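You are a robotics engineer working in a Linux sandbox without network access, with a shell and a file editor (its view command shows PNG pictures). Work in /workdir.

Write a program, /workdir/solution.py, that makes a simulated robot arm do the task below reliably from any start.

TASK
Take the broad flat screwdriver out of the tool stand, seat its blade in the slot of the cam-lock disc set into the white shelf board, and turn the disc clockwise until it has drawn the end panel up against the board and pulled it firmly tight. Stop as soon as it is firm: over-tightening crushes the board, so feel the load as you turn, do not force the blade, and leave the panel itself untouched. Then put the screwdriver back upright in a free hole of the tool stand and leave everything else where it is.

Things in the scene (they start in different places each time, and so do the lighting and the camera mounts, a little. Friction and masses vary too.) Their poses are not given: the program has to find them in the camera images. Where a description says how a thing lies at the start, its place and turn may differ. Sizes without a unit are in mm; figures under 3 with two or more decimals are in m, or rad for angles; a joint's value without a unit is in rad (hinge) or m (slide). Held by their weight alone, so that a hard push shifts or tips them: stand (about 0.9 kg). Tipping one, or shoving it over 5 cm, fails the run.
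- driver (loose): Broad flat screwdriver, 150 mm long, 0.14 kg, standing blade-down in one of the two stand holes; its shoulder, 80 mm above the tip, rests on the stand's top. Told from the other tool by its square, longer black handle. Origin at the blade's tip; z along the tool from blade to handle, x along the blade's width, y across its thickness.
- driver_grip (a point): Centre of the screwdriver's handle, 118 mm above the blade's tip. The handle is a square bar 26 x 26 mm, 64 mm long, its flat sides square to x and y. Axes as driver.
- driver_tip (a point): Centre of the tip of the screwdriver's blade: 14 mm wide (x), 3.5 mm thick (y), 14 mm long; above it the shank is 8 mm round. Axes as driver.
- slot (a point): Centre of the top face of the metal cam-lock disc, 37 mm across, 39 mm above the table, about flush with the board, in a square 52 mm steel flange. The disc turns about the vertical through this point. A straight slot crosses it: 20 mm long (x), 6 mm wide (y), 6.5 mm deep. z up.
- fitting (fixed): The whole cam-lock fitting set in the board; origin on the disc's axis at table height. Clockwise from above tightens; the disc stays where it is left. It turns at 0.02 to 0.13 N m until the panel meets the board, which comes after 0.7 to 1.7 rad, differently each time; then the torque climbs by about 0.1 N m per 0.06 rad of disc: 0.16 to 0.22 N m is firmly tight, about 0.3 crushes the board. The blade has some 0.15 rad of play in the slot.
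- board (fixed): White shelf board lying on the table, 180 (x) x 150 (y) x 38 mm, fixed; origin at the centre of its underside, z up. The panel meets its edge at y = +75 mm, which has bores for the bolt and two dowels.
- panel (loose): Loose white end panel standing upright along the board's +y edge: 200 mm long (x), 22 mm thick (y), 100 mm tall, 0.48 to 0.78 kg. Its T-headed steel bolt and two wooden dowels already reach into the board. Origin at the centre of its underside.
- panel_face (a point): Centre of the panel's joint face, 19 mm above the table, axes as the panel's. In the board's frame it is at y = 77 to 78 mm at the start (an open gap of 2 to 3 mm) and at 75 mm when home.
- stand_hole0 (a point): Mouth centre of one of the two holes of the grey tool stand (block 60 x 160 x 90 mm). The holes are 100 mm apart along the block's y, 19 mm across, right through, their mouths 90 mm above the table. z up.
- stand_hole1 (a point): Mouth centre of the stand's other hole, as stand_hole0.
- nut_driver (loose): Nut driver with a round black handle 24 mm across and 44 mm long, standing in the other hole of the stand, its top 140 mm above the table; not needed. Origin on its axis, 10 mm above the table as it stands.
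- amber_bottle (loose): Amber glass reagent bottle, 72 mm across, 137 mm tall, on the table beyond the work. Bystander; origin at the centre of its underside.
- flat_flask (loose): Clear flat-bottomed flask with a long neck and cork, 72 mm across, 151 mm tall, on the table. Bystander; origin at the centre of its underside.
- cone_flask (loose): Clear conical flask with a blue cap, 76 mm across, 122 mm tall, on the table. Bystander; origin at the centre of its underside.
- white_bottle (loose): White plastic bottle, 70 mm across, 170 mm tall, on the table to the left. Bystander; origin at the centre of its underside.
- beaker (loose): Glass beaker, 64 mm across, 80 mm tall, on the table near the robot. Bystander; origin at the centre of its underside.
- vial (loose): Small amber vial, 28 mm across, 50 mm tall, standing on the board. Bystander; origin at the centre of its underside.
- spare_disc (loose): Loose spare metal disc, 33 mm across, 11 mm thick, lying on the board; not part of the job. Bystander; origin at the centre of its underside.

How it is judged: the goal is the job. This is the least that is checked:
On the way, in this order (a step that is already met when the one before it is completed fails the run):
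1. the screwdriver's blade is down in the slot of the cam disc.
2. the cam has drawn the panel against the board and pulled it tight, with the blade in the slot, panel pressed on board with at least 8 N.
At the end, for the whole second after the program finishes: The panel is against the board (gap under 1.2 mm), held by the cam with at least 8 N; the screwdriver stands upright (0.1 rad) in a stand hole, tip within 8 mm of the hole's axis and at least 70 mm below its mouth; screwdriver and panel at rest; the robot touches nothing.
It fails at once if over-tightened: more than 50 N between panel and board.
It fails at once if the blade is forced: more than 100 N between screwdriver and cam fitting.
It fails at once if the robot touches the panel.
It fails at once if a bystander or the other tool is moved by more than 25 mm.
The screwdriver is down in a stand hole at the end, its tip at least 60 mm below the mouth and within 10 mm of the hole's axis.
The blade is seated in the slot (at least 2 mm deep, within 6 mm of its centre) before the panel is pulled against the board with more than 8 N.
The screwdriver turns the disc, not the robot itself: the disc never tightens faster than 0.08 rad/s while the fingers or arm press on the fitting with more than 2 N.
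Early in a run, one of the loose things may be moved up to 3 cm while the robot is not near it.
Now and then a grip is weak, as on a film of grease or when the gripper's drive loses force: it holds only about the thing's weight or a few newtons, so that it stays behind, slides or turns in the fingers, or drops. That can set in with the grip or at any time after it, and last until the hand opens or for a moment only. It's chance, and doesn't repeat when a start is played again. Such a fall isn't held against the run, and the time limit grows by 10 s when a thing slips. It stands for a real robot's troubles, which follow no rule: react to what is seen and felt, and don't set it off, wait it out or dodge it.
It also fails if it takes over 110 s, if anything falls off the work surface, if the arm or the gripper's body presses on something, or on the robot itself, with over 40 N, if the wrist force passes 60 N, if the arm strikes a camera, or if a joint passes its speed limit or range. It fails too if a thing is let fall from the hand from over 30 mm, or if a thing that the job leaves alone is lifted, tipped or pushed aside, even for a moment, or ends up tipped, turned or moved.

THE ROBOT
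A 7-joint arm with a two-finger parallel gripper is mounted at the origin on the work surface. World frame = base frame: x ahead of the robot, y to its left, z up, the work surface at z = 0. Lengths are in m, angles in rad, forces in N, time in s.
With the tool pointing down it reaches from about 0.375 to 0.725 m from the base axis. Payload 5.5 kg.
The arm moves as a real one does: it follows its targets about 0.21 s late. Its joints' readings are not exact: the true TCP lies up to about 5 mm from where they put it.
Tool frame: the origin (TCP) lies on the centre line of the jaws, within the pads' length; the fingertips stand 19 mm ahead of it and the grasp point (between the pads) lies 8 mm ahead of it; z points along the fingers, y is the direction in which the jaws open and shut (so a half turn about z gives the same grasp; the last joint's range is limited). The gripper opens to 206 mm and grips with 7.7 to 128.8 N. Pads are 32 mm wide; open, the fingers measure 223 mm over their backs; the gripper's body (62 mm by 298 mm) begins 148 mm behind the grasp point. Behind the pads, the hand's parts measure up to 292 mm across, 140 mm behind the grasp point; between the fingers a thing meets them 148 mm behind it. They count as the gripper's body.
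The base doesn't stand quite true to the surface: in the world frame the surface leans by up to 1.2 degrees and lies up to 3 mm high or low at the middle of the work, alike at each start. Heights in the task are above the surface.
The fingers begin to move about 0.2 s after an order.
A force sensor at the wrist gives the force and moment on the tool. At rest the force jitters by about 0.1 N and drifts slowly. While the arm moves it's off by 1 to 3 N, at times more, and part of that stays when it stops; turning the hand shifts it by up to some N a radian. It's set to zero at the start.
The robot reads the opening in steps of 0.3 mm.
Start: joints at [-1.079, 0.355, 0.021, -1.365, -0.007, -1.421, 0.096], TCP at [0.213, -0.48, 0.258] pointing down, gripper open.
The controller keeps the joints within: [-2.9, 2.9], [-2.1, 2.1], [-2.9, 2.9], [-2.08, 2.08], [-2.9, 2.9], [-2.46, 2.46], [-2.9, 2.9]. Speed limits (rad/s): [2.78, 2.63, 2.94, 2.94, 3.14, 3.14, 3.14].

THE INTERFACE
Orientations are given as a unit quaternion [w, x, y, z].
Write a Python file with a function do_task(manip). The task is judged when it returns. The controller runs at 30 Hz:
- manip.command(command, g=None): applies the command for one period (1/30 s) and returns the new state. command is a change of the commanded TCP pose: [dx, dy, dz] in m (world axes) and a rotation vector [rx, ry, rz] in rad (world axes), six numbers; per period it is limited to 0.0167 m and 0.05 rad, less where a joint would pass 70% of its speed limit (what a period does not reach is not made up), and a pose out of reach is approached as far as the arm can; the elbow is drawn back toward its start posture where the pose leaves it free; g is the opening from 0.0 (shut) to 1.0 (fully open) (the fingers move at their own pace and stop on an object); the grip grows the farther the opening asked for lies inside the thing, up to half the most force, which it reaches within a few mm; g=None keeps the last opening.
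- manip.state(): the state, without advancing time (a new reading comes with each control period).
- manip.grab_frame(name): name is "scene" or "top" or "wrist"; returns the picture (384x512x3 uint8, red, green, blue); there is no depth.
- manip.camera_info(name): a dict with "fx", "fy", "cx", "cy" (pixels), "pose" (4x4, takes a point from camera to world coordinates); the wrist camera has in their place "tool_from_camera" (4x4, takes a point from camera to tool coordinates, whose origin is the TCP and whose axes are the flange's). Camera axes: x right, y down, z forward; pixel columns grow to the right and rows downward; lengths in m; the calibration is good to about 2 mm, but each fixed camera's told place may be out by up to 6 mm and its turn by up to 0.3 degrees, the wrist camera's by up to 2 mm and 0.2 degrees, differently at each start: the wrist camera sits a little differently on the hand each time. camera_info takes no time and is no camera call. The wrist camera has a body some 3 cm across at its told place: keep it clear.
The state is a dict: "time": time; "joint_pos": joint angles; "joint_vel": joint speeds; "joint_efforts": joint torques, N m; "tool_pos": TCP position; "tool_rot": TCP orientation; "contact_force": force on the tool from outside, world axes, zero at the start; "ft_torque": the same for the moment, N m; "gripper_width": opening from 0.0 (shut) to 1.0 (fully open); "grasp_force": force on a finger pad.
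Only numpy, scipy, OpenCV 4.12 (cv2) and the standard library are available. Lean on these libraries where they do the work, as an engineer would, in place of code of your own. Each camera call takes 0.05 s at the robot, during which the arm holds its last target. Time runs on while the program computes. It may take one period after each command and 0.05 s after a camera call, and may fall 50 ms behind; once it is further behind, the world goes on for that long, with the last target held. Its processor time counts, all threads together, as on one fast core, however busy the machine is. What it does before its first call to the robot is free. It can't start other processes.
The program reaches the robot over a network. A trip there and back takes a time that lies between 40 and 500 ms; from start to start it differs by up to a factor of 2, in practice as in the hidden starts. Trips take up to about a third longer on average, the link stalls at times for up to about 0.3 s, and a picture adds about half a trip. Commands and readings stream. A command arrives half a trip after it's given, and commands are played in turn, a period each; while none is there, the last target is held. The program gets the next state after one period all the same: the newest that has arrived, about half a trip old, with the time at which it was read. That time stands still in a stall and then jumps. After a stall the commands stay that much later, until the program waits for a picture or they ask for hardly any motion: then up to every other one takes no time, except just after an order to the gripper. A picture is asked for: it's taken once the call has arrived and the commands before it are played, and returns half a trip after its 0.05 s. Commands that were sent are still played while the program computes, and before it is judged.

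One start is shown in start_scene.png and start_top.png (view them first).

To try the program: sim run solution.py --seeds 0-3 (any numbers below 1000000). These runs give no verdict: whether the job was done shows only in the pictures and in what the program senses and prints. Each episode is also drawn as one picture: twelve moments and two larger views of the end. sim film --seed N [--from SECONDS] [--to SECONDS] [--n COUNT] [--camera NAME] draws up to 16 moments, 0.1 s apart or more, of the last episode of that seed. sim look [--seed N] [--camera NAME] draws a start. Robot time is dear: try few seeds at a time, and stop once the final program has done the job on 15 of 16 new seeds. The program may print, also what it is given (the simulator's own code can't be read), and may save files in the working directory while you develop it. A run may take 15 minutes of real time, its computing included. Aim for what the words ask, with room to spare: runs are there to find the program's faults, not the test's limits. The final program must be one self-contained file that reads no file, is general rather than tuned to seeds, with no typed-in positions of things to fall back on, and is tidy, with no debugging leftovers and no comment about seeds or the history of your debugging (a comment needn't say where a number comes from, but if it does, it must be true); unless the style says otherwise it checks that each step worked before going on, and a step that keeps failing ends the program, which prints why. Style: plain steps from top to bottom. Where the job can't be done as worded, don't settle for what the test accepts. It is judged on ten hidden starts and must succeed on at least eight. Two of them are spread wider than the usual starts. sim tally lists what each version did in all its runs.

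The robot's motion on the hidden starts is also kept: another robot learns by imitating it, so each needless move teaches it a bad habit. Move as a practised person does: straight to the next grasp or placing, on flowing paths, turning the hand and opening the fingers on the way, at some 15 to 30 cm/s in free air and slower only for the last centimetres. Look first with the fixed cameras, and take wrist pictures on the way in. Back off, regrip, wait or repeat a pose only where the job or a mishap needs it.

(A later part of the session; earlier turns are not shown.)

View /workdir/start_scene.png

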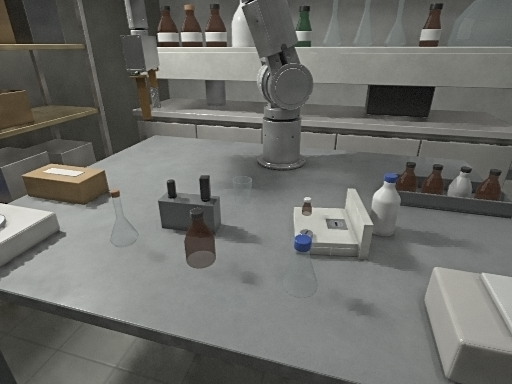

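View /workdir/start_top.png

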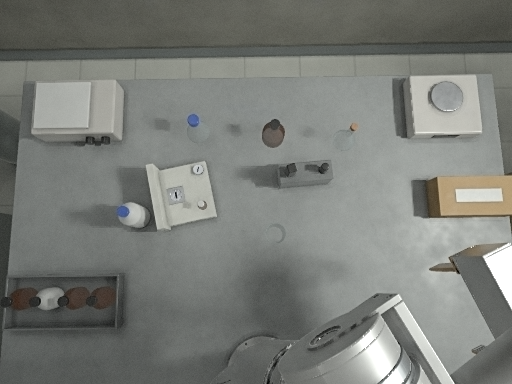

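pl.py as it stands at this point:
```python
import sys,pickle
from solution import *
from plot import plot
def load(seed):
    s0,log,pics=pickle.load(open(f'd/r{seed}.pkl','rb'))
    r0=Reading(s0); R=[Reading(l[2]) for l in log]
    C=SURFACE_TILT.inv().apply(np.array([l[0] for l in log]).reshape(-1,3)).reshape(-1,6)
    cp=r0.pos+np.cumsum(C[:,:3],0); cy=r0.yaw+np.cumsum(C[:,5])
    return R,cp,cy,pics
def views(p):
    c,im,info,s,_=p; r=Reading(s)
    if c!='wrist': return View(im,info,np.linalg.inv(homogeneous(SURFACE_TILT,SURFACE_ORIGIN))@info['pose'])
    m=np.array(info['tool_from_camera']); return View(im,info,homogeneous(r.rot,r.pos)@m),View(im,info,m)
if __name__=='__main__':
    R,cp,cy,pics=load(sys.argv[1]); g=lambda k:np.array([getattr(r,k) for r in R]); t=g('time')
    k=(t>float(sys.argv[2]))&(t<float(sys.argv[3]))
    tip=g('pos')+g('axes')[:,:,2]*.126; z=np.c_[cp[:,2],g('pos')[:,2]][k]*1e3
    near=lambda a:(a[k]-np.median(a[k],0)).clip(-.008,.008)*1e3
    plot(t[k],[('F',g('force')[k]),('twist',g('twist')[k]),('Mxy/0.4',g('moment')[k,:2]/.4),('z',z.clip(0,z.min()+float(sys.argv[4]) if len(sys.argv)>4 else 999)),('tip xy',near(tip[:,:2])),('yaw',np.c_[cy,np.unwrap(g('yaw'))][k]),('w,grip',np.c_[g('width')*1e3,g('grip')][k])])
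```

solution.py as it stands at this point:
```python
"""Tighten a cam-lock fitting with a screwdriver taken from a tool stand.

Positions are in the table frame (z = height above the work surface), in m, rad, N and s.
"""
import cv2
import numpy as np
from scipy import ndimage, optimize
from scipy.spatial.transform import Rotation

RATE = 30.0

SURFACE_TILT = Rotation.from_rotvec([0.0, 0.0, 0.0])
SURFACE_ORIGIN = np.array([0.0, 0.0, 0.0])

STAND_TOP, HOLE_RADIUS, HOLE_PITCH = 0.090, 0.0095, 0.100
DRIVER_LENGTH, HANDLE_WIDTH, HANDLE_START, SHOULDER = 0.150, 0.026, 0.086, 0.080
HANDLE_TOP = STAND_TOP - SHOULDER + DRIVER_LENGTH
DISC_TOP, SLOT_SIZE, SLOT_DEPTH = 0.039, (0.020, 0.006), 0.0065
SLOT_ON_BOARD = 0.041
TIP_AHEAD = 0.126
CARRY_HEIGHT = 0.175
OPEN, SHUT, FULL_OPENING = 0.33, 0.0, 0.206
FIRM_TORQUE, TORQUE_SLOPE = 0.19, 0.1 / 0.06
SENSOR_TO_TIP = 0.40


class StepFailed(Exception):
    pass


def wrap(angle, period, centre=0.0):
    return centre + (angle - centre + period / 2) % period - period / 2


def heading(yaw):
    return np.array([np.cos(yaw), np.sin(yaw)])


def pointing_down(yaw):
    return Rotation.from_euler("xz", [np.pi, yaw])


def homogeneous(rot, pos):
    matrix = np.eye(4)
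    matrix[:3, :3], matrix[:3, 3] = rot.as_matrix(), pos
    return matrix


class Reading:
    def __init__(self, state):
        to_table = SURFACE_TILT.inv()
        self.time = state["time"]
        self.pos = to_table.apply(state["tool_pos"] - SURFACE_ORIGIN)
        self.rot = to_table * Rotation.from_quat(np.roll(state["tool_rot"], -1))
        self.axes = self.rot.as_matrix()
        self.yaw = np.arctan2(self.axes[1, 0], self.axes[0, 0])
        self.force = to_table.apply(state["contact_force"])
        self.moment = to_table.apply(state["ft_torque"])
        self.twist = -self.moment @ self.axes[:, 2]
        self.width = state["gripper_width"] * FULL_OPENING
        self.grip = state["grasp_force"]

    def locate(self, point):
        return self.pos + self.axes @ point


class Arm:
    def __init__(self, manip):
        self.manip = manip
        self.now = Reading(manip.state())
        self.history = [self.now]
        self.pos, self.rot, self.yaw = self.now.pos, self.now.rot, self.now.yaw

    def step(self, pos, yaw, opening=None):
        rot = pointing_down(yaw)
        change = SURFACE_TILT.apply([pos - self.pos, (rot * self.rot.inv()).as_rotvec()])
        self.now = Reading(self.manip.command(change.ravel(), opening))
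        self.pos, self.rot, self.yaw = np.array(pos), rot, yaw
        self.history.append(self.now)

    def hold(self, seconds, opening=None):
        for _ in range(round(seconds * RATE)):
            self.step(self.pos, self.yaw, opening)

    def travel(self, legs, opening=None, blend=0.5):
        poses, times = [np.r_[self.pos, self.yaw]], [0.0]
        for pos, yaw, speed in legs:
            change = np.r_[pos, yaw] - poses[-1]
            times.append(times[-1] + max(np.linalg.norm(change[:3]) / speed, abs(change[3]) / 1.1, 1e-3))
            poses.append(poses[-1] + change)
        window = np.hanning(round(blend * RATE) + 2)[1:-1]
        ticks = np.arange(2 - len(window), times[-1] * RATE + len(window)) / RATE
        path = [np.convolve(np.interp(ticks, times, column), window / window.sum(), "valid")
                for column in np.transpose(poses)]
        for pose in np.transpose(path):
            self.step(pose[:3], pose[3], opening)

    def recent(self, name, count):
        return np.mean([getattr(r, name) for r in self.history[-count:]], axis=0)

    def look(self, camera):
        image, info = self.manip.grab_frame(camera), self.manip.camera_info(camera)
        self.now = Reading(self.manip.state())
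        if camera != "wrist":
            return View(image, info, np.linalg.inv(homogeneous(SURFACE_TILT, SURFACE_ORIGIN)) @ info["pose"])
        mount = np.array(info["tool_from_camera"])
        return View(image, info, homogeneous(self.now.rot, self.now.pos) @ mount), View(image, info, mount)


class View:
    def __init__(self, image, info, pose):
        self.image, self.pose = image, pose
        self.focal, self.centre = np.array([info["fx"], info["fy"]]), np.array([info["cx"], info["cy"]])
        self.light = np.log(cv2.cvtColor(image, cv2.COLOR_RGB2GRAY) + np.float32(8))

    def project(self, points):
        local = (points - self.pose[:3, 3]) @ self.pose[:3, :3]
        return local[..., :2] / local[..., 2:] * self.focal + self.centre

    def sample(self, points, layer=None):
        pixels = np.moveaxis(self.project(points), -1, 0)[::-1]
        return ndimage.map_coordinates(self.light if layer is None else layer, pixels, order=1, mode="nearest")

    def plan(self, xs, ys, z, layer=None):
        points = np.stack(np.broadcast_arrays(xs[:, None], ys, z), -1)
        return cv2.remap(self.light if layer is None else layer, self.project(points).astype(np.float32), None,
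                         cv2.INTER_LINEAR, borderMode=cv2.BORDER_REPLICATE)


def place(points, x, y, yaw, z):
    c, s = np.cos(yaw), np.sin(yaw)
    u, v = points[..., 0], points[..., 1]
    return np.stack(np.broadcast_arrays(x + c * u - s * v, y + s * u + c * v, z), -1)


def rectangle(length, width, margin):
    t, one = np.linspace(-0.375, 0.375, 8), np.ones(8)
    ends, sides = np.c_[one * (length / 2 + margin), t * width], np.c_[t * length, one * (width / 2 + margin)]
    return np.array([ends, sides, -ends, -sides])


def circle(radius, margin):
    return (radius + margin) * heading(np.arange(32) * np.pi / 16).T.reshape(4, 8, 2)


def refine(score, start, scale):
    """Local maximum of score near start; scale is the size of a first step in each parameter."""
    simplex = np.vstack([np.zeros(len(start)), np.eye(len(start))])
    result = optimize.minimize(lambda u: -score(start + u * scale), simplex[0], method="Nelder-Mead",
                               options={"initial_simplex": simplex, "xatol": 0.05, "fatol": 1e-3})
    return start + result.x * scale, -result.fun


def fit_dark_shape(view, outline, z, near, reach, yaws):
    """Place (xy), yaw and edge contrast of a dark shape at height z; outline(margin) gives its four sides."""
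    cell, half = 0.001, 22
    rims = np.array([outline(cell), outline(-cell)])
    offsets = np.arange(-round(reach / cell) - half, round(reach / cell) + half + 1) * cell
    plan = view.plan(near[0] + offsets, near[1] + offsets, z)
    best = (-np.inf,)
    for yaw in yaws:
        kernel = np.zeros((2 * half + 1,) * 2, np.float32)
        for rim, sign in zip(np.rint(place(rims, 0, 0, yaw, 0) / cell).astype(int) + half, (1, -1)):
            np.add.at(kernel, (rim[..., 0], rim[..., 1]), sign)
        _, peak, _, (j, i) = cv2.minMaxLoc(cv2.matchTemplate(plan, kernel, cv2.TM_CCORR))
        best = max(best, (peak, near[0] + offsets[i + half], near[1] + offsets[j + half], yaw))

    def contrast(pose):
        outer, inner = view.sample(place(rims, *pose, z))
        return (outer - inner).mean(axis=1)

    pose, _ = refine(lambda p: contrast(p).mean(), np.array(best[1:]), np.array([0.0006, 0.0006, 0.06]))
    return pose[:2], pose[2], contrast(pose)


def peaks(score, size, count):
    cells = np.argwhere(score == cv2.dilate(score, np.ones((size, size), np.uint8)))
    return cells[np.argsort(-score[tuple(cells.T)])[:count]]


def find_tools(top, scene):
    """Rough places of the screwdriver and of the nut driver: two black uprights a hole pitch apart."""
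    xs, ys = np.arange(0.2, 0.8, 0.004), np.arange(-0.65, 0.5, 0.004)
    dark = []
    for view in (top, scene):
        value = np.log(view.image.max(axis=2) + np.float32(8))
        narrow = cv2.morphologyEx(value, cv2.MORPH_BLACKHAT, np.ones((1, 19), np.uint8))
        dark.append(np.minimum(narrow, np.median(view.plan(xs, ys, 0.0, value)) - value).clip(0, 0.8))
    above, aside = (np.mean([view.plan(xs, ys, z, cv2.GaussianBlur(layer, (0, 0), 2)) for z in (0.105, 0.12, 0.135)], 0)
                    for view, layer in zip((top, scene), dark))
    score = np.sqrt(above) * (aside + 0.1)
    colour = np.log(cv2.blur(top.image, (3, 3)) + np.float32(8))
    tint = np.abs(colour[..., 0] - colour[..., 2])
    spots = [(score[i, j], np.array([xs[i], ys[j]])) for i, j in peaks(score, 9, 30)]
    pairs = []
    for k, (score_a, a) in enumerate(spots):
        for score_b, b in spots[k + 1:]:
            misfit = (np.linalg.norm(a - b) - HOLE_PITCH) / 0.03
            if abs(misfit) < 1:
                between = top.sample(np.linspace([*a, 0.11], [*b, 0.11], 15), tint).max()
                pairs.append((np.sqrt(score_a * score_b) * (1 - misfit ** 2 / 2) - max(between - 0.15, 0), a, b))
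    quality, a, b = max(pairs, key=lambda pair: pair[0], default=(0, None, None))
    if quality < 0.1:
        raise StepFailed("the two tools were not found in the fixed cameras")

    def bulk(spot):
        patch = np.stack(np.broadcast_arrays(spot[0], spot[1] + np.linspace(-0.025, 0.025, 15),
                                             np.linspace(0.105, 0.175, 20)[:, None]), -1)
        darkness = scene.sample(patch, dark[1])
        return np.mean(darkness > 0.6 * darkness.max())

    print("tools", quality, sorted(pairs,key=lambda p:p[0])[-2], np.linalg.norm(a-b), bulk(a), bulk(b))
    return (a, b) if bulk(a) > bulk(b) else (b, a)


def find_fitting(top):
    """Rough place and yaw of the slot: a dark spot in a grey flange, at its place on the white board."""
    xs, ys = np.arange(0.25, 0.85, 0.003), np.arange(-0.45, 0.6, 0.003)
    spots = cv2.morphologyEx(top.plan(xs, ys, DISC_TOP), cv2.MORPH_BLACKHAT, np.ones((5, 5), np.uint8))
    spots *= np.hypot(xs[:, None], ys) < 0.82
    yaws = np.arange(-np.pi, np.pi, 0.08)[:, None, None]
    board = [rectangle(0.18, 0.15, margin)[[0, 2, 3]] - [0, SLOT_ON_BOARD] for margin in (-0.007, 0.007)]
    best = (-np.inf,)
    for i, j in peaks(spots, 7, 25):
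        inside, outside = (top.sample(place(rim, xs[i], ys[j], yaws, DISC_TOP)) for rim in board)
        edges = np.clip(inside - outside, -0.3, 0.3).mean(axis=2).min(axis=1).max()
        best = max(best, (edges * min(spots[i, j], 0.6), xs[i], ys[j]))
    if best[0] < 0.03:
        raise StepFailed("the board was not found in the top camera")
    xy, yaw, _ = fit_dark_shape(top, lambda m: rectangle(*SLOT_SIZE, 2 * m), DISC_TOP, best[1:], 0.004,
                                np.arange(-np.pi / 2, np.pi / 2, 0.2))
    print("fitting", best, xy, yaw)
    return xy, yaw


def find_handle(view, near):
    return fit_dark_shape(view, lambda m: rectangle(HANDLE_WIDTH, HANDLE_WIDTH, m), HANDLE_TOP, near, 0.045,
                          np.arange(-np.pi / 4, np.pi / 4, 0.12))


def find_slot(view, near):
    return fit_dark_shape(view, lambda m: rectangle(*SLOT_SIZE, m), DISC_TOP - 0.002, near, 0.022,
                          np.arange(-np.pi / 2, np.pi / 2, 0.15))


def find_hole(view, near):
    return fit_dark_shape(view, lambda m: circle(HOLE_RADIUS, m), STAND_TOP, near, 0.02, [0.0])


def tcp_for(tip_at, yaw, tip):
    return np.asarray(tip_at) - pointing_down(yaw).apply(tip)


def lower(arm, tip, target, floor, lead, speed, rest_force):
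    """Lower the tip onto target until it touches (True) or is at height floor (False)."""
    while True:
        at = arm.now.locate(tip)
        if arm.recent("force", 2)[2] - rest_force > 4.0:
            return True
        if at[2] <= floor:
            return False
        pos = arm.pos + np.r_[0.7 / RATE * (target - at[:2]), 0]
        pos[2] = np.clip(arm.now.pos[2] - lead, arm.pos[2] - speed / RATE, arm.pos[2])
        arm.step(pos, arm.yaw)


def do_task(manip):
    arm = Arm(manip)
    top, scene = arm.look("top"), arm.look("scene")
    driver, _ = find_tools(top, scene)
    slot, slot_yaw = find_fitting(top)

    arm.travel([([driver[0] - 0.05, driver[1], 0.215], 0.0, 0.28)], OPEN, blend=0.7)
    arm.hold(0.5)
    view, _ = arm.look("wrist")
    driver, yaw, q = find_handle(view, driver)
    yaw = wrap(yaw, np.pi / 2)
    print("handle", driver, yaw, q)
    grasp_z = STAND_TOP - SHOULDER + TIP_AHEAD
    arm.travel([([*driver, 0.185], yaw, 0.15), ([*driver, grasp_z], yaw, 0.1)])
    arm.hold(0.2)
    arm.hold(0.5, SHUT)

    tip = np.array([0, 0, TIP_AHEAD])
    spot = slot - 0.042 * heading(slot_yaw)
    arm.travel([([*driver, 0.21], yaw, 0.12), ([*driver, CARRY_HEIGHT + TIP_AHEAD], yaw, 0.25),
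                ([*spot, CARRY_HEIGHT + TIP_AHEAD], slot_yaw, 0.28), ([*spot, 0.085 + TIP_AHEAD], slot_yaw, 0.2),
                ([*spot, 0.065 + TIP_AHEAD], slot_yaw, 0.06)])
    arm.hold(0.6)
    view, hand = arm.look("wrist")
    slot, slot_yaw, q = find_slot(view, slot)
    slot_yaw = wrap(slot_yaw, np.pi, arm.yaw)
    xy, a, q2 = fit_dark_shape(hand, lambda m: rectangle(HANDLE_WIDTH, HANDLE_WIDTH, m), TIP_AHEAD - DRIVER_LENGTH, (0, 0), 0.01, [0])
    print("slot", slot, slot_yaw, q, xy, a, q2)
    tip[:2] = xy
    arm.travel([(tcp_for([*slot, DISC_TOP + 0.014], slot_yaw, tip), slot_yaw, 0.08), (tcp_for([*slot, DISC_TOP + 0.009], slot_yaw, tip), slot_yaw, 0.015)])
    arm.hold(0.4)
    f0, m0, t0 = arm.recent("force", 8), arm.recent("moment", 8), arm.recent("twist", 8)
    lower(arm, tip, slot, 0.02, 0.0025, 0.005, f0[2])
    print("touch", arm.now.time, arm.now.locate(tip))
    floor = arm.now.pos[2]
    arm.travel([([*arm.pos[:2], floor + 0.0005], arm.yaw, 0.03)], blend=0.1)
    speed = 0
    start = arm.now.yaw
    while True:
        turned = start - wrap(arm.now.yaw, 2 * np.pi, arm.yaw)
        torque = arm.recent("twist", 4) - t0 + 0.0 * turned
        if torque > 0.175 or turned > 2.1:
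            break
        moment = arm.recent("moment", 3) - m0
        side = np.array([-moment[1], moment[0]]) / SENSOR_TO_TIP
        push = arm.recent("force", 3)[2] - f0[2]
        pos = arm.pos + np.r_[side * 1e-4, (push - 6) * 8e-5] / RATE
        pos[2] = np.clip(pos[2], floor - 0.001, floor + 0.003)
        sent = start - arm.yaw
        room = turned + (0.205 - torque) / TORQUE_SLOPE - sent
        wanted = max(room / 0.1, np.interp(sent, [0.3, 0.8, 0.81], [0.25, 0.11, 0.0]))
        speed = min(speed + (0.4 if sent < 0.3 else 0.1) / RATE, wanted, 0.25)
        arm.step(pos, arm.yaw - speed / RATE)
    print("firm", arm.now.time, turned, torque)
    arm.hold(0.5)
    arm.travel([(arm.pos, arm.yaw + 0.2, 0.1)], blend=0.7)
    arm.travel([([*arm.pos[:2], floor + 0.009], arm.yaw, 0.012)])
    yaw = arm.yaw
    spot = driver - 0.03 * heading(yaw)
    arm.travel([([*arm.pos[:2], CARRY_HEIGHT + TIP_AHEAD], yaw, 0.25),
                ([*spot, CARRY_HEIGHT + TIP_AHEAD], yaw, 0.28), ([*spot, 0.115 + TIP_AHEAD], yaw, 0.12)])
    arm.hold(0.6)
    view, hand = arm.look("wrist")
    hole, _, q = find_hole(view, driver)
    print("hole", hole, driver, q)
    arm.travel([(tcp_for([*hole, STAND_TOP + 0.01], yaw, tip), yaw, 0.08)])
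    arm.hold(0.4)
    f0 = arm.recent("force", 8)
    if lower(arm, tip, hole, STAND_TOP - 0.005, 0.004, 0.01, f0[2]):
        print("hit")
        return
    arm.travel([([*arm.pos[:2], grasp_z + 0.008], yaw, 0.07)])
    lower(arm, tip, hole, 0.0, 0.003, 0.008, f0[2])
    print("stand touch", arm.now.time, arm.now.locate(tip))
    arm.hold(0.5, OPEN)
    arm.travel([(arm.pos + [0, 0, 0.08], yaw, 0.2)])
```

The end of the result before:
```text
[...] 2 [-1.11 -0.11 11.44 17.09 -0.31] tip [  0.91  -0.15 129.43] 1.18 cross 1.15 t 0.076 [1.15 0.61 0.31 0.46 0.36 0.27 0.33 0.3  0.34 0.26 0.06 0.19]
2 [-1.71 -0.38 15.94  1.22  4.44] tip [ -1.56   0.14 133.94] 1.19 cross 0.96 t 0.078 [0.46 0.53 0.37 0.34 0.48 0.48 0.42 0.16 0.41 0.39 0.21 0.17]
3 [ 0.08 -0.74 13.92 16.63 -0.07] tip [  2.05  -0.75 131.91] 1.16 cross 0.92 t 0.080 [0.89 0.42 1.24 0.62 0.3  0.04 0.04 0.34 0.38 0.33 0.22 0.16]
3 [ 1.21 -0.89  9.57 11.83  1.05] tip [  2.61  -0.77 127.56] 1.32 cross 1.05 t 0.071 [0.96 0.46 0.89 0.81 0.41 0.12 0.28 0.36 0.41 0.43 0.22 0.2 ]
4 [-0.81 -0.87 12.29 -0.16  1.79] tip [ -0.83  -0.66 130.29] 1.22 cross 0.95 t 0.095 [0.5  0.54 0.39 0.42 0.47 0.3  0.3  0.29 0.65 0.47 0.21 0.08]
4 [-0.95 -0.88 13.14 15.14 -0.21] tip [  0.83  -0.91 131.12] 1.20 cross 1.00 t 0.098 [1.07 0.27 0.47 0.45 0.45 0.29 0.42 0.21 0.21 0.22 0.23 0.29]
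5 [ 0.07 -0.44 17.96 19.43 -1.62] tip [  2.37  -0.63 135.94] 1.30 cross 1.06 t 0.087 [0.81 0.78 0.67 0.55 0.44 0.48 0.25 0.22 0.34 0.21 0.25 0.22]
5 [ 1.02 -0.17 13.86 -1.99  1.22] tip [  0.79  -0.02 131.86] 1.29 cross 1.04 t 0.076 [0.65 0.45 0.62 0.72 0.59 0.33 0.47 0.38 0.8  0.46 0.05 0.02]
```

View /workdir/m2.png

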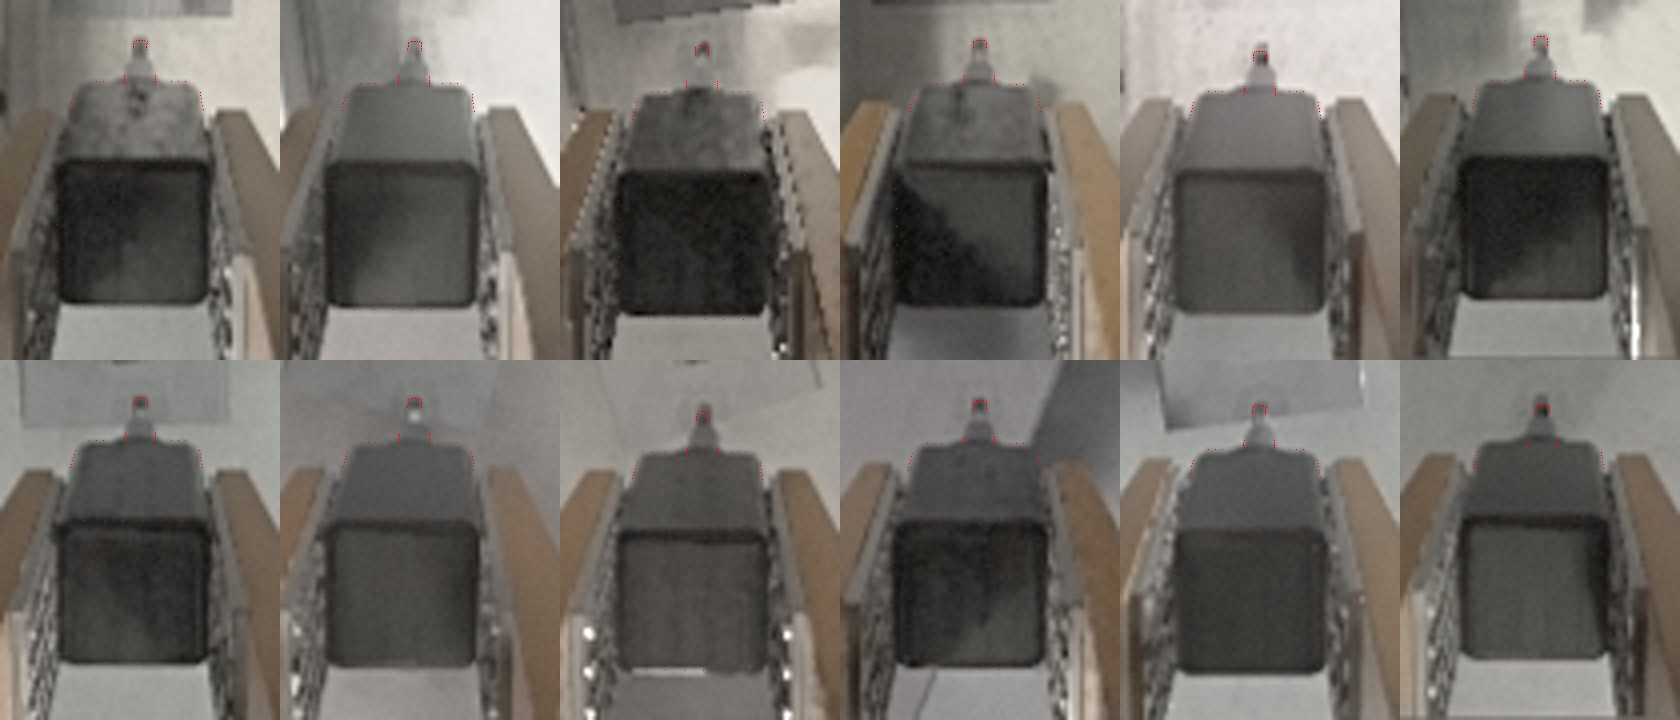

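```bash
cd /workdir; cp solution.py v1.py; cat > solution.py <<'E'
"""Tighten a cam-lock fitting with a screwdriver taken from a tool stand.

Places are in the table frame (z is the height above the work surface). Units: m, rad, N, s.
"""
import cv2
import numpy as np
from scipy import ndimage, optimize
from scipy.spatial.transform import Rotation

# The work cell
RATE = 30.0
TABLE_TILT = Rotation.from_rotvec([0.0022, -0.0175, 0.0])  # lean of the surface in the robot's base frame
TABLE_ORIGIN = np.array([0.0, 0.0, -0.0105])
FULL_OPENING = 0.206
SENSOR = np.array([0.0, 0.0, -0.275])  # point the wrist moment refers to, tool frame

# The things
STAND_TOP, HOLE_RADIUS, HOLE_PITCH = 0.090, 0.0095, 0.100
TIP_IN_STAND, DRIVER_LENGTH, HANDLE_CENTRE, HANDLE_WIDTH = 0.010, 0.150, 0.118, 0.026
DISC_TOP, SLOT_FLOOR, SLOT_SIZE = 0.039, 0.0325, (0.020, 0.006)
BOARD_SIZE, SLOT_ON_BOARD = (0.180, 0.150), 0.041

# The way of working
GRASP_DEPTH = 0.008  # handle centre ahead of the TCP
OPEN, AJAR, SHUT = 0.068, 0.032, 0.0
CARRY_HEIGHT = 0.175  # of the tip: above all the glassware
LOOK_BACK, LOOK_UP = 0.045, 0.045  # stand-off from a target that keeps it in the wrist camera's view
FAST = 0.28
FIRM_TORQUE, TORQUE_CEILING, LOOSE_TORQUE = 0.18, 0.205, 0.155
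TORQUE_SLOPE = 1.3  # N m per rad of the hand: the cam's stiffness in series with the grip's, rounded up
FREE_TURN, LONGEST_TURN = 0.8, 2.2  # hand turn before which the panel cannot be home, and by which it must be
ATTEMPTS = 4


class StepFailed(Exception):
    """A step cannot be completed."""


class DriverLost(Exception):
    """The fingers have closed on nothing."""


# ---------------------------------------------------------------- geometry

def wrap(angle, period, centre=0.0):
    return centre + (angle - centre + period / 2) % period - period / 2


def heading(yaw):
    return np.array([np.cos(yaw), np.sin(yaw)])


def hand_rotation(yaw, pitch):
    """Hand pointing down, pitched about the jaws' closing direction."""
    return Rotation.from_euler("yxz", [pitch, np.pi, yaw])


def homogeneous(rot, pos):
    matrix = np.eye(4)
    matrix[:3, :3], matrix[:3, 3] = rot.as_matrix(), pos
    return matrix


def place(points, x, y, yaw, z):
    """Flat points turned by yaw and put at (x, y, z)."""
    c, s = np.cos(yaw), np.sin(yaw)
    u, v = points[..., 0], points[..., 1]
    return np.stack(np.broadcast_arrays(x + c * u - s * v, y + s * u + c * v, z), -1)


def rectangle(length, width, margin):
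    """Points along the +x, +y, -x and -y sides of a rectangle, margin outside it."""
    t, one = np.linspace(-0.375, 0.375, 8), np.ones(8)
    end, side = np.c_[one * (length / 2 + margin), t * width], np.c_[t * length, one * (width / 2 + margin)]
    return np.array([end, side, -end, -side])


def circle(radius, margin):
    return (radius + margin) * heading(np.arange(32) * np.pi / 16).T.reshape(4, 8, 2)


# ---------------------------------------------------------------- the robot

class Grip:
    """How the screwdriver sits in the hand: centre of the handle (tool frame) and tilt between the pads."""

    def __init__(self, x=0.0, depth=GRASP_DEPTH, tilt=0.0):
        self.x, self.depth, self.tilt = x, depth, tilt
        self.tip = np.array([x + HANDLE_CENTRE * np.sin(tilt), 0.0, depth + HANDLE_CENTRE * np.cos(tilt)])


class Reading:
    """One robot state in the table frame."""

    def __init__(self, state, grip):
        to_table = TABLE_TILT.inv()
        self.tcp = to_table.apply(state["tool_pos"] - TABLE_ORIGIN)
        self.rot = to_table * Rotation.from_quat(np.roll(state["tool_rot"], -1))
        axes = self.rot.as_matrix()
        self.tip = self.tcp + axes @ grip.tip
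        self.yaw = np.arctan2(-axes[0, 1], axes[1, 1]) + np.pi
        self.lift = to_table.apply(state["contact_force"])[2]
        moment, lever = to_table.apply(state["ft_torque"]), axes @ (grip.tip - SENSOR)
        self.twist = moment @ lever / lever[2]  # about the tip, free of the forces that act there
        self.side_force = np.array([moment[1], -moment[0]]) / lever[2]
        self.width, self.squeeze = state["gripper_width"] * FULL_OPENING, state["grasp_force"]
        self.last_joint = state["joint_pos"][-1]
        self.still = np.abs(state["joint_vel"]).max() < 0.006


class Arm:
    """Steers the tip of the screwdriver; with an empty hand, the place where the tip would be."""

    def __init__(self, manip):
        self.manip, self.grip, self.holding = manip, Grip(), False
        self.now = Reading(manip.state(), self.grip)
        self.history, self.in_free_air = [self.now], [self.now]
        self.tcp, self.rot = self.now.tcp, self.now.rot  # as commanded, like tip, yaw and pitch
        self.tip, self.yaw, self.pitch = self.now.tip, wrap(self.now.yaw, 2 * np.pi), 0.0

    def set_grip(self, grip):
        self.grip, self.tip = grip, self.tcp + self.rot.apply(grip.tip)

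    def step(self, tip, yaw, pitch=None, opening=None):
        """One control period."""
        self.tip, self.yaw, self.pitch = np.array(tip), yaw, self.pitch if pitch is None else pitch
        rot = hand_rotation(yaw, self.pitch)
        tcp = self.tip - rot.apply(self.grip.tip)
        change = TABLE_TILT.apply([tcp - self.tcp, (rot * self.rot.inv()).as_rotvec()]).ravel()
        self.tcp, self.rot = tcp, rot
        self.now = Reading(self.manip.command(change, None if opening is None else opening / FULL_OPENING), self.grip)
        self.history.append(self.now)
        if self.now.tip[2] > DISC_TOP + 0.005 if not self.holding else self.now.tip[2] > STAND_TOP:
            self.in_free_air.append(self.now)
        if self.holding and self.now.width < HANDLE_WIDTH / 2:
            self.holding = False
            raise DriverLost

    def hold(self, seconds, opening=None):
        for _ in range(round(seconds * RATE)):
            self.step(self.tip, self.yaw, opening=opening)

    def travel(self, legs, opening=None, blend=0.5):
        """Flow through legs of (xy, z, yaw, speed), rounding the corners and setting the screwdriver upright."""
        poses, times = [np.r_[self.tip, self.yaw, self.pitch]], [0.0]
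        for xy, z, yaw, speed in legs:
            change = np.r_[xy, z, yaw, -self.grip.tilt] - poses[-1]
            times.append(times[-1] + max(np.linalg.norm(change[:3]) / speed, np.linalg.norm(change[3:]) / 1.1, 1e-3))
            poses.append(poses[-1] + change)
        window = np.hanning(round(blend * RATE) + 2)[1:-1]
        ticks = np.arange(2 - len(window), times[-1] * RATE + len(window)) / RATE
        path = [np.convolve(np.interp(ticks, times, column), window / window.sum(), "valid")
                for column in np.transpose(poses)]
        for pose in np.transpose(path):
            self.step(pose[:3], pose[3], pose[4], opening)

    def recent(self, name, count):
        return np.mean([getattr(reading, name) for reading in self.history[-count:]], axis=0)

    def fixed_view(self, camera):
        image, info = self.manip.grab_frame(camera), self.manip.camera_info(camera)
        return View(image, info, np.linalg.inv(homogeneous(TABLE_TILT, TABLE_ORIGIN)) @ info["pose"])

    def wrist_view(self):
        """A wrist picture in the tool frame, taken at rest: only then does it agree with the reading."""
        self.hold(0.5)
        for _ in range(3):
            image, info = self.manip.grab_frame("wrist"), self.manip.camera_info("wrist")
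            self.now = Reading(self.manip.state(), self.grip)
            if self.now.still:
                break
        return View(image, info, np.array(info["tool_from_camera"]))

    def in_table_frame(self, view):
        return View(view.image, view.info, homogeneous(self.now.rot, self.now.tcp) @ view.pose)

    def twist_zero(self):
        """The sensor's twist reading without load, as a function of yaw: a sinusoid through the starting zero."""
        def basis(yaw):
            return heading(yaw).T - heading(self.history[0].yaw)

        terms = basis(np.array([reading.yaw for reading in self.in_free_air]))
        twists = np.array([reading.twist for reading in self.in_free_air])
        weights = np.linalg.solve(terms.T @ terms + 0.2 * np.eye(2), terms.T @ twists)
        return lambda yaw: basis(yaw) @ weights


# ---------------------------------------------------------------- seeing

class View:
    """A picture with its camera's pose."""

    def __init__(self, image, info, pose):
        self.image, self.info, self.pose = image, info, pose
        self.light = np.log(cv2.cvtColor(image, cv2.COLOR_RGB2GRAY) + np.float32(8))

    def project(self, points):
        local = (points - self.pose[:3, 3]) @ self.pose[:3, :3]
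        return local[..., :2] / local[..., 2:] * [self.info["fx"], self.info["fy"]] + [self.info["cx"], self.info["cy"]]

    def sample(self, points, layer=None):
        """Log brightness (or another layer of the picture) where the points appear."""
        pixels = np.moveaxis(self.project(points), -1, 0)[::-1]
        return ndimage.map_coordinates(self.light if layer is None else layer, pixels, order=1, mode="nearest")

    def plan(self, xs, ys, z, layer=None):
        """The same for a level grid at height z."""
        pixels = self.project(np.stack(np.broadcast_arrays(xs[:, None], ys, z), -1)).astype(np.float32)
        return cv2.remap(self.light if layer is None else layer, pixels, None, cv2.INTER_LINEAR,
                         borderMode=cv2.BORDER_REPLICATE)


def peaks(score, size, count):
    cells = np.argwhere(score == cv2.dilate(score, np.ones((size, size), np.uint8)))
    return cells[np.argsort(-score[tuple(cells.T)])[:count]]


def refine(score, start, scale):
    """Parameters and value of the maximum of score near start; scale gives each parameter's first step."""
    simplex = np.vstack([np.zeros(len(start)), np.eye(len(start))])
    result = optimize.minimize(lambda u: -score(start + u * scale), simplex[0], method="Nelder-Mead",
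                               options={"initial_simplex": simplex, "xatol": 0.05, "fatol": 1e-3})
    return start + result.x * scale, -result.fun


def fit_dark_shape(view, outline, z, near, reach, yaws):
    """Place and yaw of a dark, level shape given as outline(margin), and the contrast most of its rim reaches."""
    cell, half = 0.001, 22
    rims = np.array([outline(cell), outline(-cell)])
    offsets = np.arange(-round(reach / cell) - half, round(reach / cell) + half + 1) * cell
    plan = view.plan(near[0] + offsets, near[1] + offsets, z)
    best = (-np.inf,)
    for yaw in yaws:
        kernel = np.zeros((2 * half + 1,) * 2, np.float32)
        for rim, sign in zip(np.rint(place(rims, 0, 0, yaw, 0) / cell).astype(int) + half, (1, -1)):
            np.add.at(kernel, (rim[..., 0], rim[..., 1]), sign)
        _, peak, _, (j, i) = cv2.minMaxLoc(cv2.matchTemplate(plan, kernel, cv2.TM_CCORR))
        best = max(best, (peak, near[0] + offsets[i + half], near[1] + offsets[j + half], yaw))

    def contrast(pose):
        outer, inner = view.sample(place(rims, *pose, z))
        return outer - inner

    pose, _ = refine(lambda p: contrast(p).mean(), np.array(best[1:]), np.array([0.0006, 0.0006, 0.06]))
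    return pose[:2], pose[2], np.percentile(contrast(pose), 25)


def find_tools(top, scene):
    """Rough places of the screwdriver and the nut driver: two black uprights, a hole pitch apart."""
    xs, ys = np.arange(0.2, 0.8, 0.004), np.arange(-0.65, 0.5, 0.004)
    darkness, uprights = [], []
    for view in (top, scene):
        value = np.log(view.image.max(axis=2) + np.float32(8))
        narrow = cv2.morphologyEx(value, cv2.MORPH_BLACKHAT, np.ones((1, 19), np.uint8))
        darkness.append(np.minimum(narrow, np.median(view.plan(xs, ys, 0.0, value)) - value).clip(0, 0.8))
        blurred = cv2.GaussianBlur(darkness[-1], (0, 0), 2)
        uprights.append(np.mean([view.plan(xs, ys, z, blurred) for z in (0.105, 0.12, 0.135)], axis=0))
    score = np.sqrt(uprights[0]) * (uprights[1] + 0.1)
    spots = [(score[i, j], np.array([xs[i], ys[j]])) for i, j in peaks(score, 9, 30)]

    # The stand between the handles is grey, which rules out the caps of the bottles.
    colour = np.log(cv2.blur(top.image, (3, 3)) + np.float32(8))
    tint = np.abs(colour[..., 0] - colour[..., 2])
    pairs = []
    for k, (score_a, a) in enumerate(spots):
        for score_b, b in spots[k + 1:]:
            misfit = (np.linalg.norm(a - b) - HOLE_PITCH) / 0.03
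            if abs(misfit) < 1:
                coloured = top.sample(np.linspace([*a, 0.11], [*b, 0.11], 15), tint).max() - 0.15
                pairs.append((np.sqrt(score_a * score_b) * (1 - misfit ** 2 / 2) - max(coloured, 0), a, b))
    quality, a, b = max(pairs, key=lambda pair: pair[0], default=(0, None, None))
    if quality < 0.1:
        raise StepFailed("the two tools cannot be seen in the fixed cameras")

    def bulk(spot):
        across, heights = np.linspace(-0.025, 0.025, 15), np.linspace(0.105, 0.175, 20)[:, None]
        patch = scene.sample(np.stack(np.broadcast_arrays(spot[0], spot[1] + across, heights), -1), darkness[1])
        return np.mean(patch > 0.6 * patch.max())

    return sorted((a, b), key=bulk, reverse=True)


def find_fitting(top):
    """Rough place and yaw of the slot: the dark spot round which the white board's three free edges lie."""
    xs, ys = np.arange(0.25, 0.85, 0.003), np.arange(-0.45, 0.6, 0.003)
    spots = cv2.morphologyEx(top.plan(xs, ys, DISC_TOP), cv2.MORPH_BLACKHAT, np.ones((5, 5), np.uint8))
    spots *= np.hypot(xs[:, None], ys) < 0.82
    yaws = np.arange(-np.pi, np.pi, 0.08)[:, None, None]
    rims = [rectangle(*BOARD_SIZE, margin)[[0, 2, 3]] - [0, SLOT_ON_BOARD] for margin in (-0.007, 0.007)]
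    best = (-np.inf,)
    for i, j in peaks(spots, 7, 25):
        inside, outside = (top.sample(place(rim, xs[i], ys[j], yaws, DISC_TOP)) for rim in rims)
        edges = np.clip(inside - outside, -0.3, 0.3).mean(axis=2).min(axis=1).max()
        best = max(best, (edges * min(spots[i, j], 0.6), xs[i], ys[j]))
    if best[0] < 0.02:
        raise StepFailed("the board cannot be seen in the top camera")
    return fit_dark_shape(top, lambda margin: rectangle(*SLOT_SIZE, 2 * margin), DISC_TOP, best[1:], 0.004,
                          np.arange(-np.pi / 2, np.pi / 2, 0.2))[:2]


def driver_edges(crosswise):
    """Points just outside and just inside the edges of the held screwdriver that the wrist camera sees.

    x is toward the camera, y along the closing direction, z from the tip to the handle's end.
    """
    bx, by = (1.75, 7) if crosswise else (7, 1.75)
    edges = [([-12.5, -8, 149.5], [-12.5, 8, 149.5], [-1, 0, 0]), ([12.5, -8, 149.5], [12.5, 8, 149.5], [1, 0, 0]),
             ([bx, -0.6 * by, 0], [bx, 0.6 * by, 0], [1, 0, 0])]
    for s in (1, -1):
        edges += [([-8, 12.7 * s, 149], [8, 12.7 * s, 149], [0, s, 0]), ([11, 13 * s, 88], [11, 13 * s, 104], [0, s, 0]),
                  ([13, 7 * s, 87], [13, 10 * s, 87], [1, 0, 0]), ([2, 3.5 * s, 14], [2, 3.5 * s, 20], [0, s, 0]),
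                  ([bx, by * s, 2], [bx, by * s, 14], [0, s, 0])]
    starts, ends, normals = np.moveaxis(np.array(edges) / 1000, 1, 0)
    points = np.linspace(starts, ends, 5, axis=1)
    return np.array([points + 0.9 * normals[:, None], points - 0.9 * normals[:, None]])


def fit_held_driver(hand, expected, crosswise):
    """Score and pose (x, y, depth, tilt) of the screwdriver in a wrist picture, leaning toward the expected grip."""
    edges = driver_edges(crosswise)
    along = HANDLE_CENTRE - edges[..., 2]

    def score(pose):
        x, y, depth, tilt = np.moveaxis(pose[..., None, None, None, :], -1, 0)
        c, s = np.cos(tilt), np.sin(tilt)
        light = hand.sample(np.stack([x + c * edges[..., 0] + s * along, y + edges[..., 1],
                                      depth + c * along - s * edges[..., 0]], -1))
        contrast = (light[..., 0, :, :] - light[..., 1, :, :]).mean(-1)
        moved = ((pose[..., 2] - expected.depth) / 0.003) ** 2 + ((pose[..., 3] - expected.tilt) / 0.015) ** 2
        return np.log1p(np.maximum(contrast, -0.05) / 0.15).mean(-1) - 0.02 * np.log1p(moved)

    def search(*axes):
        grid = np.stack(np.meshgrid(*axes), -1).reshape(-1, 4)
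        return grid[score(grid).argmax()]

    xs = expected.x + np.arange(-0.006, 0.0061, 0.001)
    y = search(xs, np.arange(-0.004, 0.0041, 0.0005), expected.depth + np.array([0, 0.015]), expected.tilt)[1]
    start = search(xs, y, np.arange(-0.008, 0.045, 0.004), expected.tilt + np.arange(-0.12, 0.121, 0.015))
    pose, value = refine(score, start, np.array([0.0005, 0.0005, 0.002, 0.006]))
    return value, pose


def look_past_driver(arm, blade_ways):
    """Wrist picture in the table frame and the blade's way (crosswise or not); updates the arm's grip."""
    hand = arm.wrist_view()
    fits = {way: fit_held_driver(hand, arm.grip, way) for way in blade_ways}
    crosswise = max(fits, key=lambda way: fits[way][0])
    score, (x, y, depth, tilt) = fits[crosswise]
    print("DBG held", {k: round(v[0], 2) for k, v in fits.items()}, fits[crosswise][1] * 1e3)
    if score < 0.5:
        raise StepFailed("the screwdriver cannot be made out between the fingers")
    slid, swung = abs(depth - arm.grip.depth) > 0.004, abs(tilt - arm.grip.tilt) > 0.025
    kept_tilt = tilt if swung else arm.grip.tilt
    arm.set_grip(Grip(x + HANDLE_CENTRE * (tilt - kept_tilt), depth if slid else arm.grip.depth, kept_tilt))
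    hand.pose[1, 3] -= y  # the jaws centre the handle, so this offset is the camera's own
    return arm.in_table_frame(hand), crosswise


# ---------------------------------------------------------------- moves

def over_to(arm, xy, z, yaw):
    """Carry the screwdriver up, across and down."""
    here, turn = arm.tip[:2], yaw
    if np.linalg.norm(xy - here) < 0.08 and z >= arm.tip[2] - 0.005:
        arm.travel([(here, max(z - 0.02, arm.tip[2]), arm.yaw, 0.1), (xy, z, turn, 0.12)])
    else:
        arm.travel([(here, min(arm.tip[2] + 0.07, CARRY_HEIGHT), arm.yaw, 0.15), (here, CARRY_HEIGHT, arm.yaw, FAST),
                    (xy, CARRY_HEIGHT, turn, FAST), (xy, z + 0.01, turn, 0.2), (xy, z, turn, 0.06)])


def feel_down(arm, target, lowest, lead, rest):
    """Lower the tip over target until it touches (True) or is at height lowest (False).

    The command never runs more than lead ahead of the latest reading, which bounds the force whatever the delay.
    """
    for _ in range(round(12 * RATE)):
        if arm.recent("lift", 2) - rest > 5.0:
            return True
        if arm.now.tip[2] <= lowest:
            return False
        z = np.clip(arm.now.tip[2] - lead, arm.tip[2] - 2 * lead / RATE, arm.tip[2])
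        arm.step([*(arm.tip[:2] + 0.7 / RATE * (target - arm.now.tip[:2])), z], arm.yaw)
    raise StepFailed("the arm does not follow downward")


def close_on_handle(arm):
    arm.hold(0.45, SHUT)
    arm.holding = True


def regrip(arm):
    """Renew a weak grip while the screwdriver stands on its tip, fenced in by the barely opened fingers."""
    arm.holding = False
    arm.hold(0.5, AJAR)
    close_on_handle(arm)
    arm.hold(0.7)


def take_driver(arm, places):
    """Grasp the screwdriver, which stands at one of the places, and return its place."""
    for near in places:
        arm.set_grip(Grip())
        yaw = wrap(0.0, 2 * np.pi, arm.yaw)
        arm.travel([(near - 0.05 * heading(yaw), 0.088, yaw, FAST)], OPEN, blend=0.7)
        view = arm.in_table_frame(arm.wrist_view())
        handle, yaw, contrast = fit_dark_shape(view, lambda margin: rectangle(HANDLE_WIDTH, HANDLE_WIDTH, margin),
                                               TIP_IN_STAND + DRIVER_LENGTH, near, 0.045, np.arange(-0.78, 0.78, 0.12))
        print("DBG handle", near, handle, yaw, contrast)
        if contrast > 0.08:
            yaw = wrap(yaw, np.pi / 2, arm.yaw)
            arm.travel([(handle, TIP_IN_STAND + 0.05, yaw, 0.15), (handle, TIP_IN_STAND + 0.006, yaw, 0.12),
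                        (handle, TIP_IN_STAND, yaw, 0.04)])
            arm.hold(0.1)
            close_on_handle(arm)
            return handle
    raise StepFailed("the screwdriver's square handle is not in the stand")


def turn_until_firm(arm, free_turn, rest, rest_side):
    """Turn clockwise, yielding to side and axial forces. Returns True once the torque says firm."""
    zero, start = arm.twist_zero(), arm.yaw
    floor, speed, idle_from = arm.now.tip[2], 0.0, 0.15
    arm.travel([(arm.tip[:2], floor + 0.0006, start, 0.03)], blend=0.1)
    for _ in range(round(45 * RATE)):
        torque = arm.recent("twist", 4) - zero(arm.now.yaw)
        pried = max(arm.now.width / HANDLE_WIDTH - 1.01, 0.0)  # by how much the handle lags in yielding fingers
        turned, sent = wrap(start - arm.now.yaw, 2 * np.pi, 1.0) - pried, start - arm.yaw
        if torque > FIRM_TORQUE:
            print("DBG firm", turned, torque)
            return True
        if arm.recent("twist", 10) - zero(arm.now.yaw) > 0.014:
            idle_from = max(idle_from, turned)
        if turned - idle_from > 0.35 or turned > LONGEST_TURN or arm.now.last_joint > 2.75:
            print("DBG no load", turned, idle_from)
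            return False
        if all(reading.squeeze < 30 for reading in arm.history[-12:]):
            print("DBG weak in turn", turned)
            arm.travel([(arm.tip[:2], floor, start - turned + 0.12, 0.01)])
            regrip(arm)
            speed, idle_from = 0.0, turned
            continue

        # The command leads the reading by no more than would raise the torque to the ceiling.
        room = turned + (TORQUE_CEILING - max(torque, 0.05)) / TORQUE_SLOPE - sent
        brisk = np.interp(free_turn - sent, [0.0, 0.01, 0.5], [0.0, 0.12, 0.25])
        speed = min(speed + (0.4 if sent < 0.3 else 0.1) / RATE, max(room / 0.1, brisk), 0.25)
        push = arm.recent("lift", 3) - rest
        tip = arm.tip + np.r_[1.5e-4 * (arm.recent("side_force", 3) - rest_side), 1.5e-4 * (push - 5)] / RATE
        tip[2] = np.clip(tip[2], floor + 0.0003, floor + 0.0026)
        arm.step(tip, arm.yaw - speed / RATE)
    return False


def tighten(arm, slot, slot_yaw):
    """Seat the blade, turn the disc until firm and lift the blade out; again if any of that goes wrong."""
    blade_ways, crosswise, first_yaw = (False, True), False, None
    for _ in range(ATTEMPTS + 1):
        # Of the two ways to hold the blade along the slot, take the one that leaves the wrist room to turn.
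        roomy = np.arctan2(slot[1], slot[0]) + (0.8 if crosswise else 0.2)
        yaw = wrap(slot_yaw + crosswise * np.pi / 2, np.pi, roomy)
        over_to(arm, slot - LOOK_BACK * heading(yaw), DISC_TOP + LOOK_UP, yaw)
        view, crosswise = look_past_driver(arm, blade_ways)
        blade_ways = (crosswise,)
        found, found_yaw, contrast = fit_dark_shape(view, lambda margin: rectangle(*SLOT_SIZE, margin), DISC_TOP - 0.002,
                                                    slot, 0.02, np.arange(-np.pi / 2, np.pi / 2, 0.15))
        print("DBG slot", slot, found, slot_yaw, found_yaw, contrast)
        if contrast < 0.2:
            continue
        slot, slot_yaw = found, found_yaw
        first_yaw = slot_yaw if first_yaw is None else first_yaw
        yaw = wrap(slot_yaw + crosswise * np.pi / 2, np.pi, roomy)
        if abs(yaw - arm.yaw) > 0.5:
            continue

        arm.travel([(slot, DISC_TOP + 0.014, yaw, 0.1), (slot, DISC_TOP + 0.007, yaw, 0.015)])
        arm.hold(0.3)
        rest, rest_side = arm.recent("lift", 8), arm.recent("side_force", 8)
        if not feel_down(arm, slot, SLOT_FLOOR - 0.005, 0.0024, rest):
            print("DBG no floor")
            regrip(arm)
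        print("DBG touch", arm.now.tip)
        seated_at = arm.now.tip[2]
        already = wrap(first_yaw - slot_yaw, np.pi, np.pi / 2 - 0.2)
        firm = turn_until_firm(arm, FREE_TURN - max(already, 0.0), rest, rest_side)
        slot_yaw = arm.yaw + 0.2 - crosswise * np.pi / 2 if yaw - arm.yaw > 0.65 else slot_yaw

        # Unwind into the middle of the play and draw the blade out.
        first = len(arm.history)
        here, yaw = arm.tip[:2], arm.yaw + 0.2
        arm.travel([(here, seated_at + 0.003, yaw, 0.005), (here, seated_at + 0.014, yaw, 0.016)])
        peak = ndimage.uniform_filter1d([reading.twist for reading in arm.history[first - 10:]], 7).max()
        arm.hold(1.0)
        print("DBG out", peak - arm.recent("twist", 8), arm.recent("lift", 8) - rest)
        if firm:
            arm.set_grip(Grip(arm.grip.x, arm.grip.depth + seated_at - SLOT_FLOOR, arm.grip.tilt))
            return crosswise
    raise StepFailed("the cam could not be turned tight")


def put_back(arm, hole, blade_ways):
    """Stand the screwdriver in the hole and draw the hand away."""
    for _ in range(ATTEMPTS):
        yaw = arm.yaw
        over_to(arm, hole - LOOK_BACK * heading(yaw), STAND_TOP + LOOK_UP, yaw)
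        view, _ = look_past_driver(arm, blade_ways)
        found, _, contrast = fit_dark_shape(view, lambda margin: circle(HOLE_RADIUS, margin), STAND_TOP, hole, 0.036, [0])
        print("DBG hole", hole, found, contrast)
        if contrast < 0.08:
            continue
        hole = found
        arm.travel([(hole, STAND_TOP + 0.014, yaw, 0.1), (hole, STAND_TOP + 0.007, yaw, 0.015)])
        arm.hold(0.2)
        rest = arm.recent("lift", 8)
        if feel_down(arm, hole, STAND_TOP - 0.002, 0.003, rest):
            print("DBG hit stand")
            continue
        arm.travel([(arm.tip[:2], TIP_IN_STAND + 0.012, yaw, 0.08), (arm.tip[:2], TIP_IN_STAND + 0.005, yaw, 0.025)])
        print("DBG down", feel_down(arm, hole, TIP_IN_STAND + 0.005, 0.003, rest), arm.now.tip)
        arm.holding = False
        arm.hold(0.4, OPEN)
        arm.travel([(arm.tip[:2], 0.088, yaw, 0.2)])
        return
    raise StepFailed("the blade does not go into the stand's hole")


def do_task(manip):
    arm = Arm(manip)
    try:
        top, scene = arm.fixed_view("top"), arm.fixed_view("scene")
        tools = find_tools(top, scene)
        slot, slot_yaw = find_fitting(top)
        hole = take_driver(arm, tools)
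        crosswise = tighten(arm, slot, slot_yaw)
        put_back(arm, hole, (crosswise,))
    except StepFailed as why:
        print("Stopped:", why)
    except DriverLost:
        print("DBG LOST", arm.now.tip)
        arm.hold(1.0)
        arm.fixed_view("top"), arm.fixed_view("scene"), arm.wrist_view()
E
python3 - <<'E'
import re
s=open('/workdir/solution.py').read()
s=s.replace("self.yaw = np.arctan2(-axes[0, 1], axes[1, 1]) + np.pi","self.yaw = np.arctan2(axes[0, 1], -axes[1, 1])")
s=s.replace("if self.now.tip[2] > DISC_TOP + 0.005 if not self.holding else self.now.tip[2] > STAND_TOP:","if self.now.tip[2] > DISC_TOP + 0.005 and np.abs(self.now.side_force).max() < 1.0:")
open('/workdir/solution.py','w').write(s)
p=open('/workdir/pl.py').read()
p=p.replace("SURFACE_","TABLE_").replace("Reading(s0)","Reading(s0,Grip())").replace("Reading(l[2]) for l in log]","Reading(l[2],Grip()) for l in log]\n    for r,l in zip(R,log): r.time=l[2]['time']; r.force=l[2]['contact_force']; r.pos=r.tcp; r.grip=r.squeeze").replace("r0.pos","r0.tcp").replace("Reading(s)","Reading(s,Grip())").replace("r.rot,r.pos","r.rot,r.tcp").replace("g('pos')+g('axes')[:,:,2]*.126","g('tip')").replace("g('moment')[k,:2]/.4","g('side_force')[k]")
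open('/workdir/pl.py','w').write(p)
E
cat > t8.py <<'E'
from pl import *
import time,sys
np.set_printoptions(precision=2,suppress=True,linewidth=170)
print(hand_rotation(.3,0).as_matrix(), hand_rotation(0,-.2).apply(Grip(0,0,.2).tip))
for s in map(int,sys.argv[1:]):
    R,cp,cy,pics=load(s); w=[p for p in pics if p[0]=='wrist']
    tools=find_tools(views(pics[0]),views(pics[1])); v,_=views(w[0])
    print(s,'yaw0 %.3f'%R[0].yaw,[fit_dark_shape(v,lambda m:rectangle(.026,.026,m),.16,t,.045,np.arange(-.78,.78,.12))[2].round(2) for t in tools],[np.abs(p[3]['joint_vel']).max().round(4) for p in w])
    for pic in (w[1],w[-1]):
        _,h=views(pic); t=time.process_time(); q,p=fit_held_driver(h,Grip(0,.011),False); t=time.process_time()-t
        print('   ',p*1e3,'tipx %.1f'%(p[0]*1e3+118*p[3]),'%.2f %.2f t %.3f'%(q,fit_held_driver(h,Grip(0,.011),True)[0],t))
E
python3 t8.py 0 1 2 3 4 5
```

```text
[[ 0.96  0.3   0.  ]
 [ 0.3  -0.96 -0.  ]
 [ 0.    0.   -1.  ]] [-0.   -0.   -0.12]
0 yaw0 -1.154 [np.float32(0.49), np.float32(0.03)] [np.float64(0.0492), np.float64(0.0101), np.float64(0.0104)]
    [ 1.45 -0.66 10.37  5.09] tipx 2.1 1.34 1.07 t 0.108
    [ 1.04 -0.63 11.98 13.63] tipx 2.7 1.41 1.18 t 0.074
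1 yaw0 -1.154 [np.float32(0.31), np.float32(0.02)] [np.float64(0.0466), np.float64(0.0243), np.float64(0.0184)]
    [ 0.93 -2.23  9.66 -0.56] tipx 0.9 1.16 1.01 t 0.074
    [ 0.9  -2.14 11.42 16.26] tipx 2.8 1.00 0.91 t 0.075
2 yaw0 -1.154 [np.float32(0.55), np.float32(0.0)] [np.float64(0.0271), np.float64(0.0223), np.float64(0.0113)]
    [-1.42 -0.25 12.55 15.9 ] tipx 0.5 1.12 1.13 t 0.082
    [-1.19 -0.23 13.52 -9.29] tipx -2.3 1.24 0.99 t 0.080
3 yaw0 -1.154 [np.float32(0.5), np.float32(0.01)] [np.float64(0.0386), np.float64(0.0295), np.float64(0.0027), np.float64(0.0015), np.float64(0.0228)]
    [ 0.42 -0.71 12.19 10.01] tipx 1.6 1.15 0.97 t 0.071
    [ 0.7  -0.84 10.85  9.67] tipx 1.8 1.34 1.13 t 0.077
4 yaw0 -1.154 [np.float32(0.39), np.float32(0.02)] [np.float64(0.061), np.float64(0.0009), np.float64(0.0009), np.float64(0.0011), np.float64(0.0019)]
    [-0.77 -0.74 11.7  -4.01] tipx -1.2 1.29 1.00 t 0.083
    [-0.53 -0.95 11.26 10.13] tipx 0.7 1.19 1.04 t 0.077
5 yaw0 -1.154 [np.float32(0.42), np.float32(0.02)] [np.float64(0.0153), np.float64(0.0162), np.float64(0.0164)]
    [ 1.46 -0.41 11.69 -3.02] tipx 1.1 1.37 1.14 t 0.073
    [ 1.52 -0.26 11.66 -4.77] tipx 1.0 1.44 1.11 t 0.072
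```

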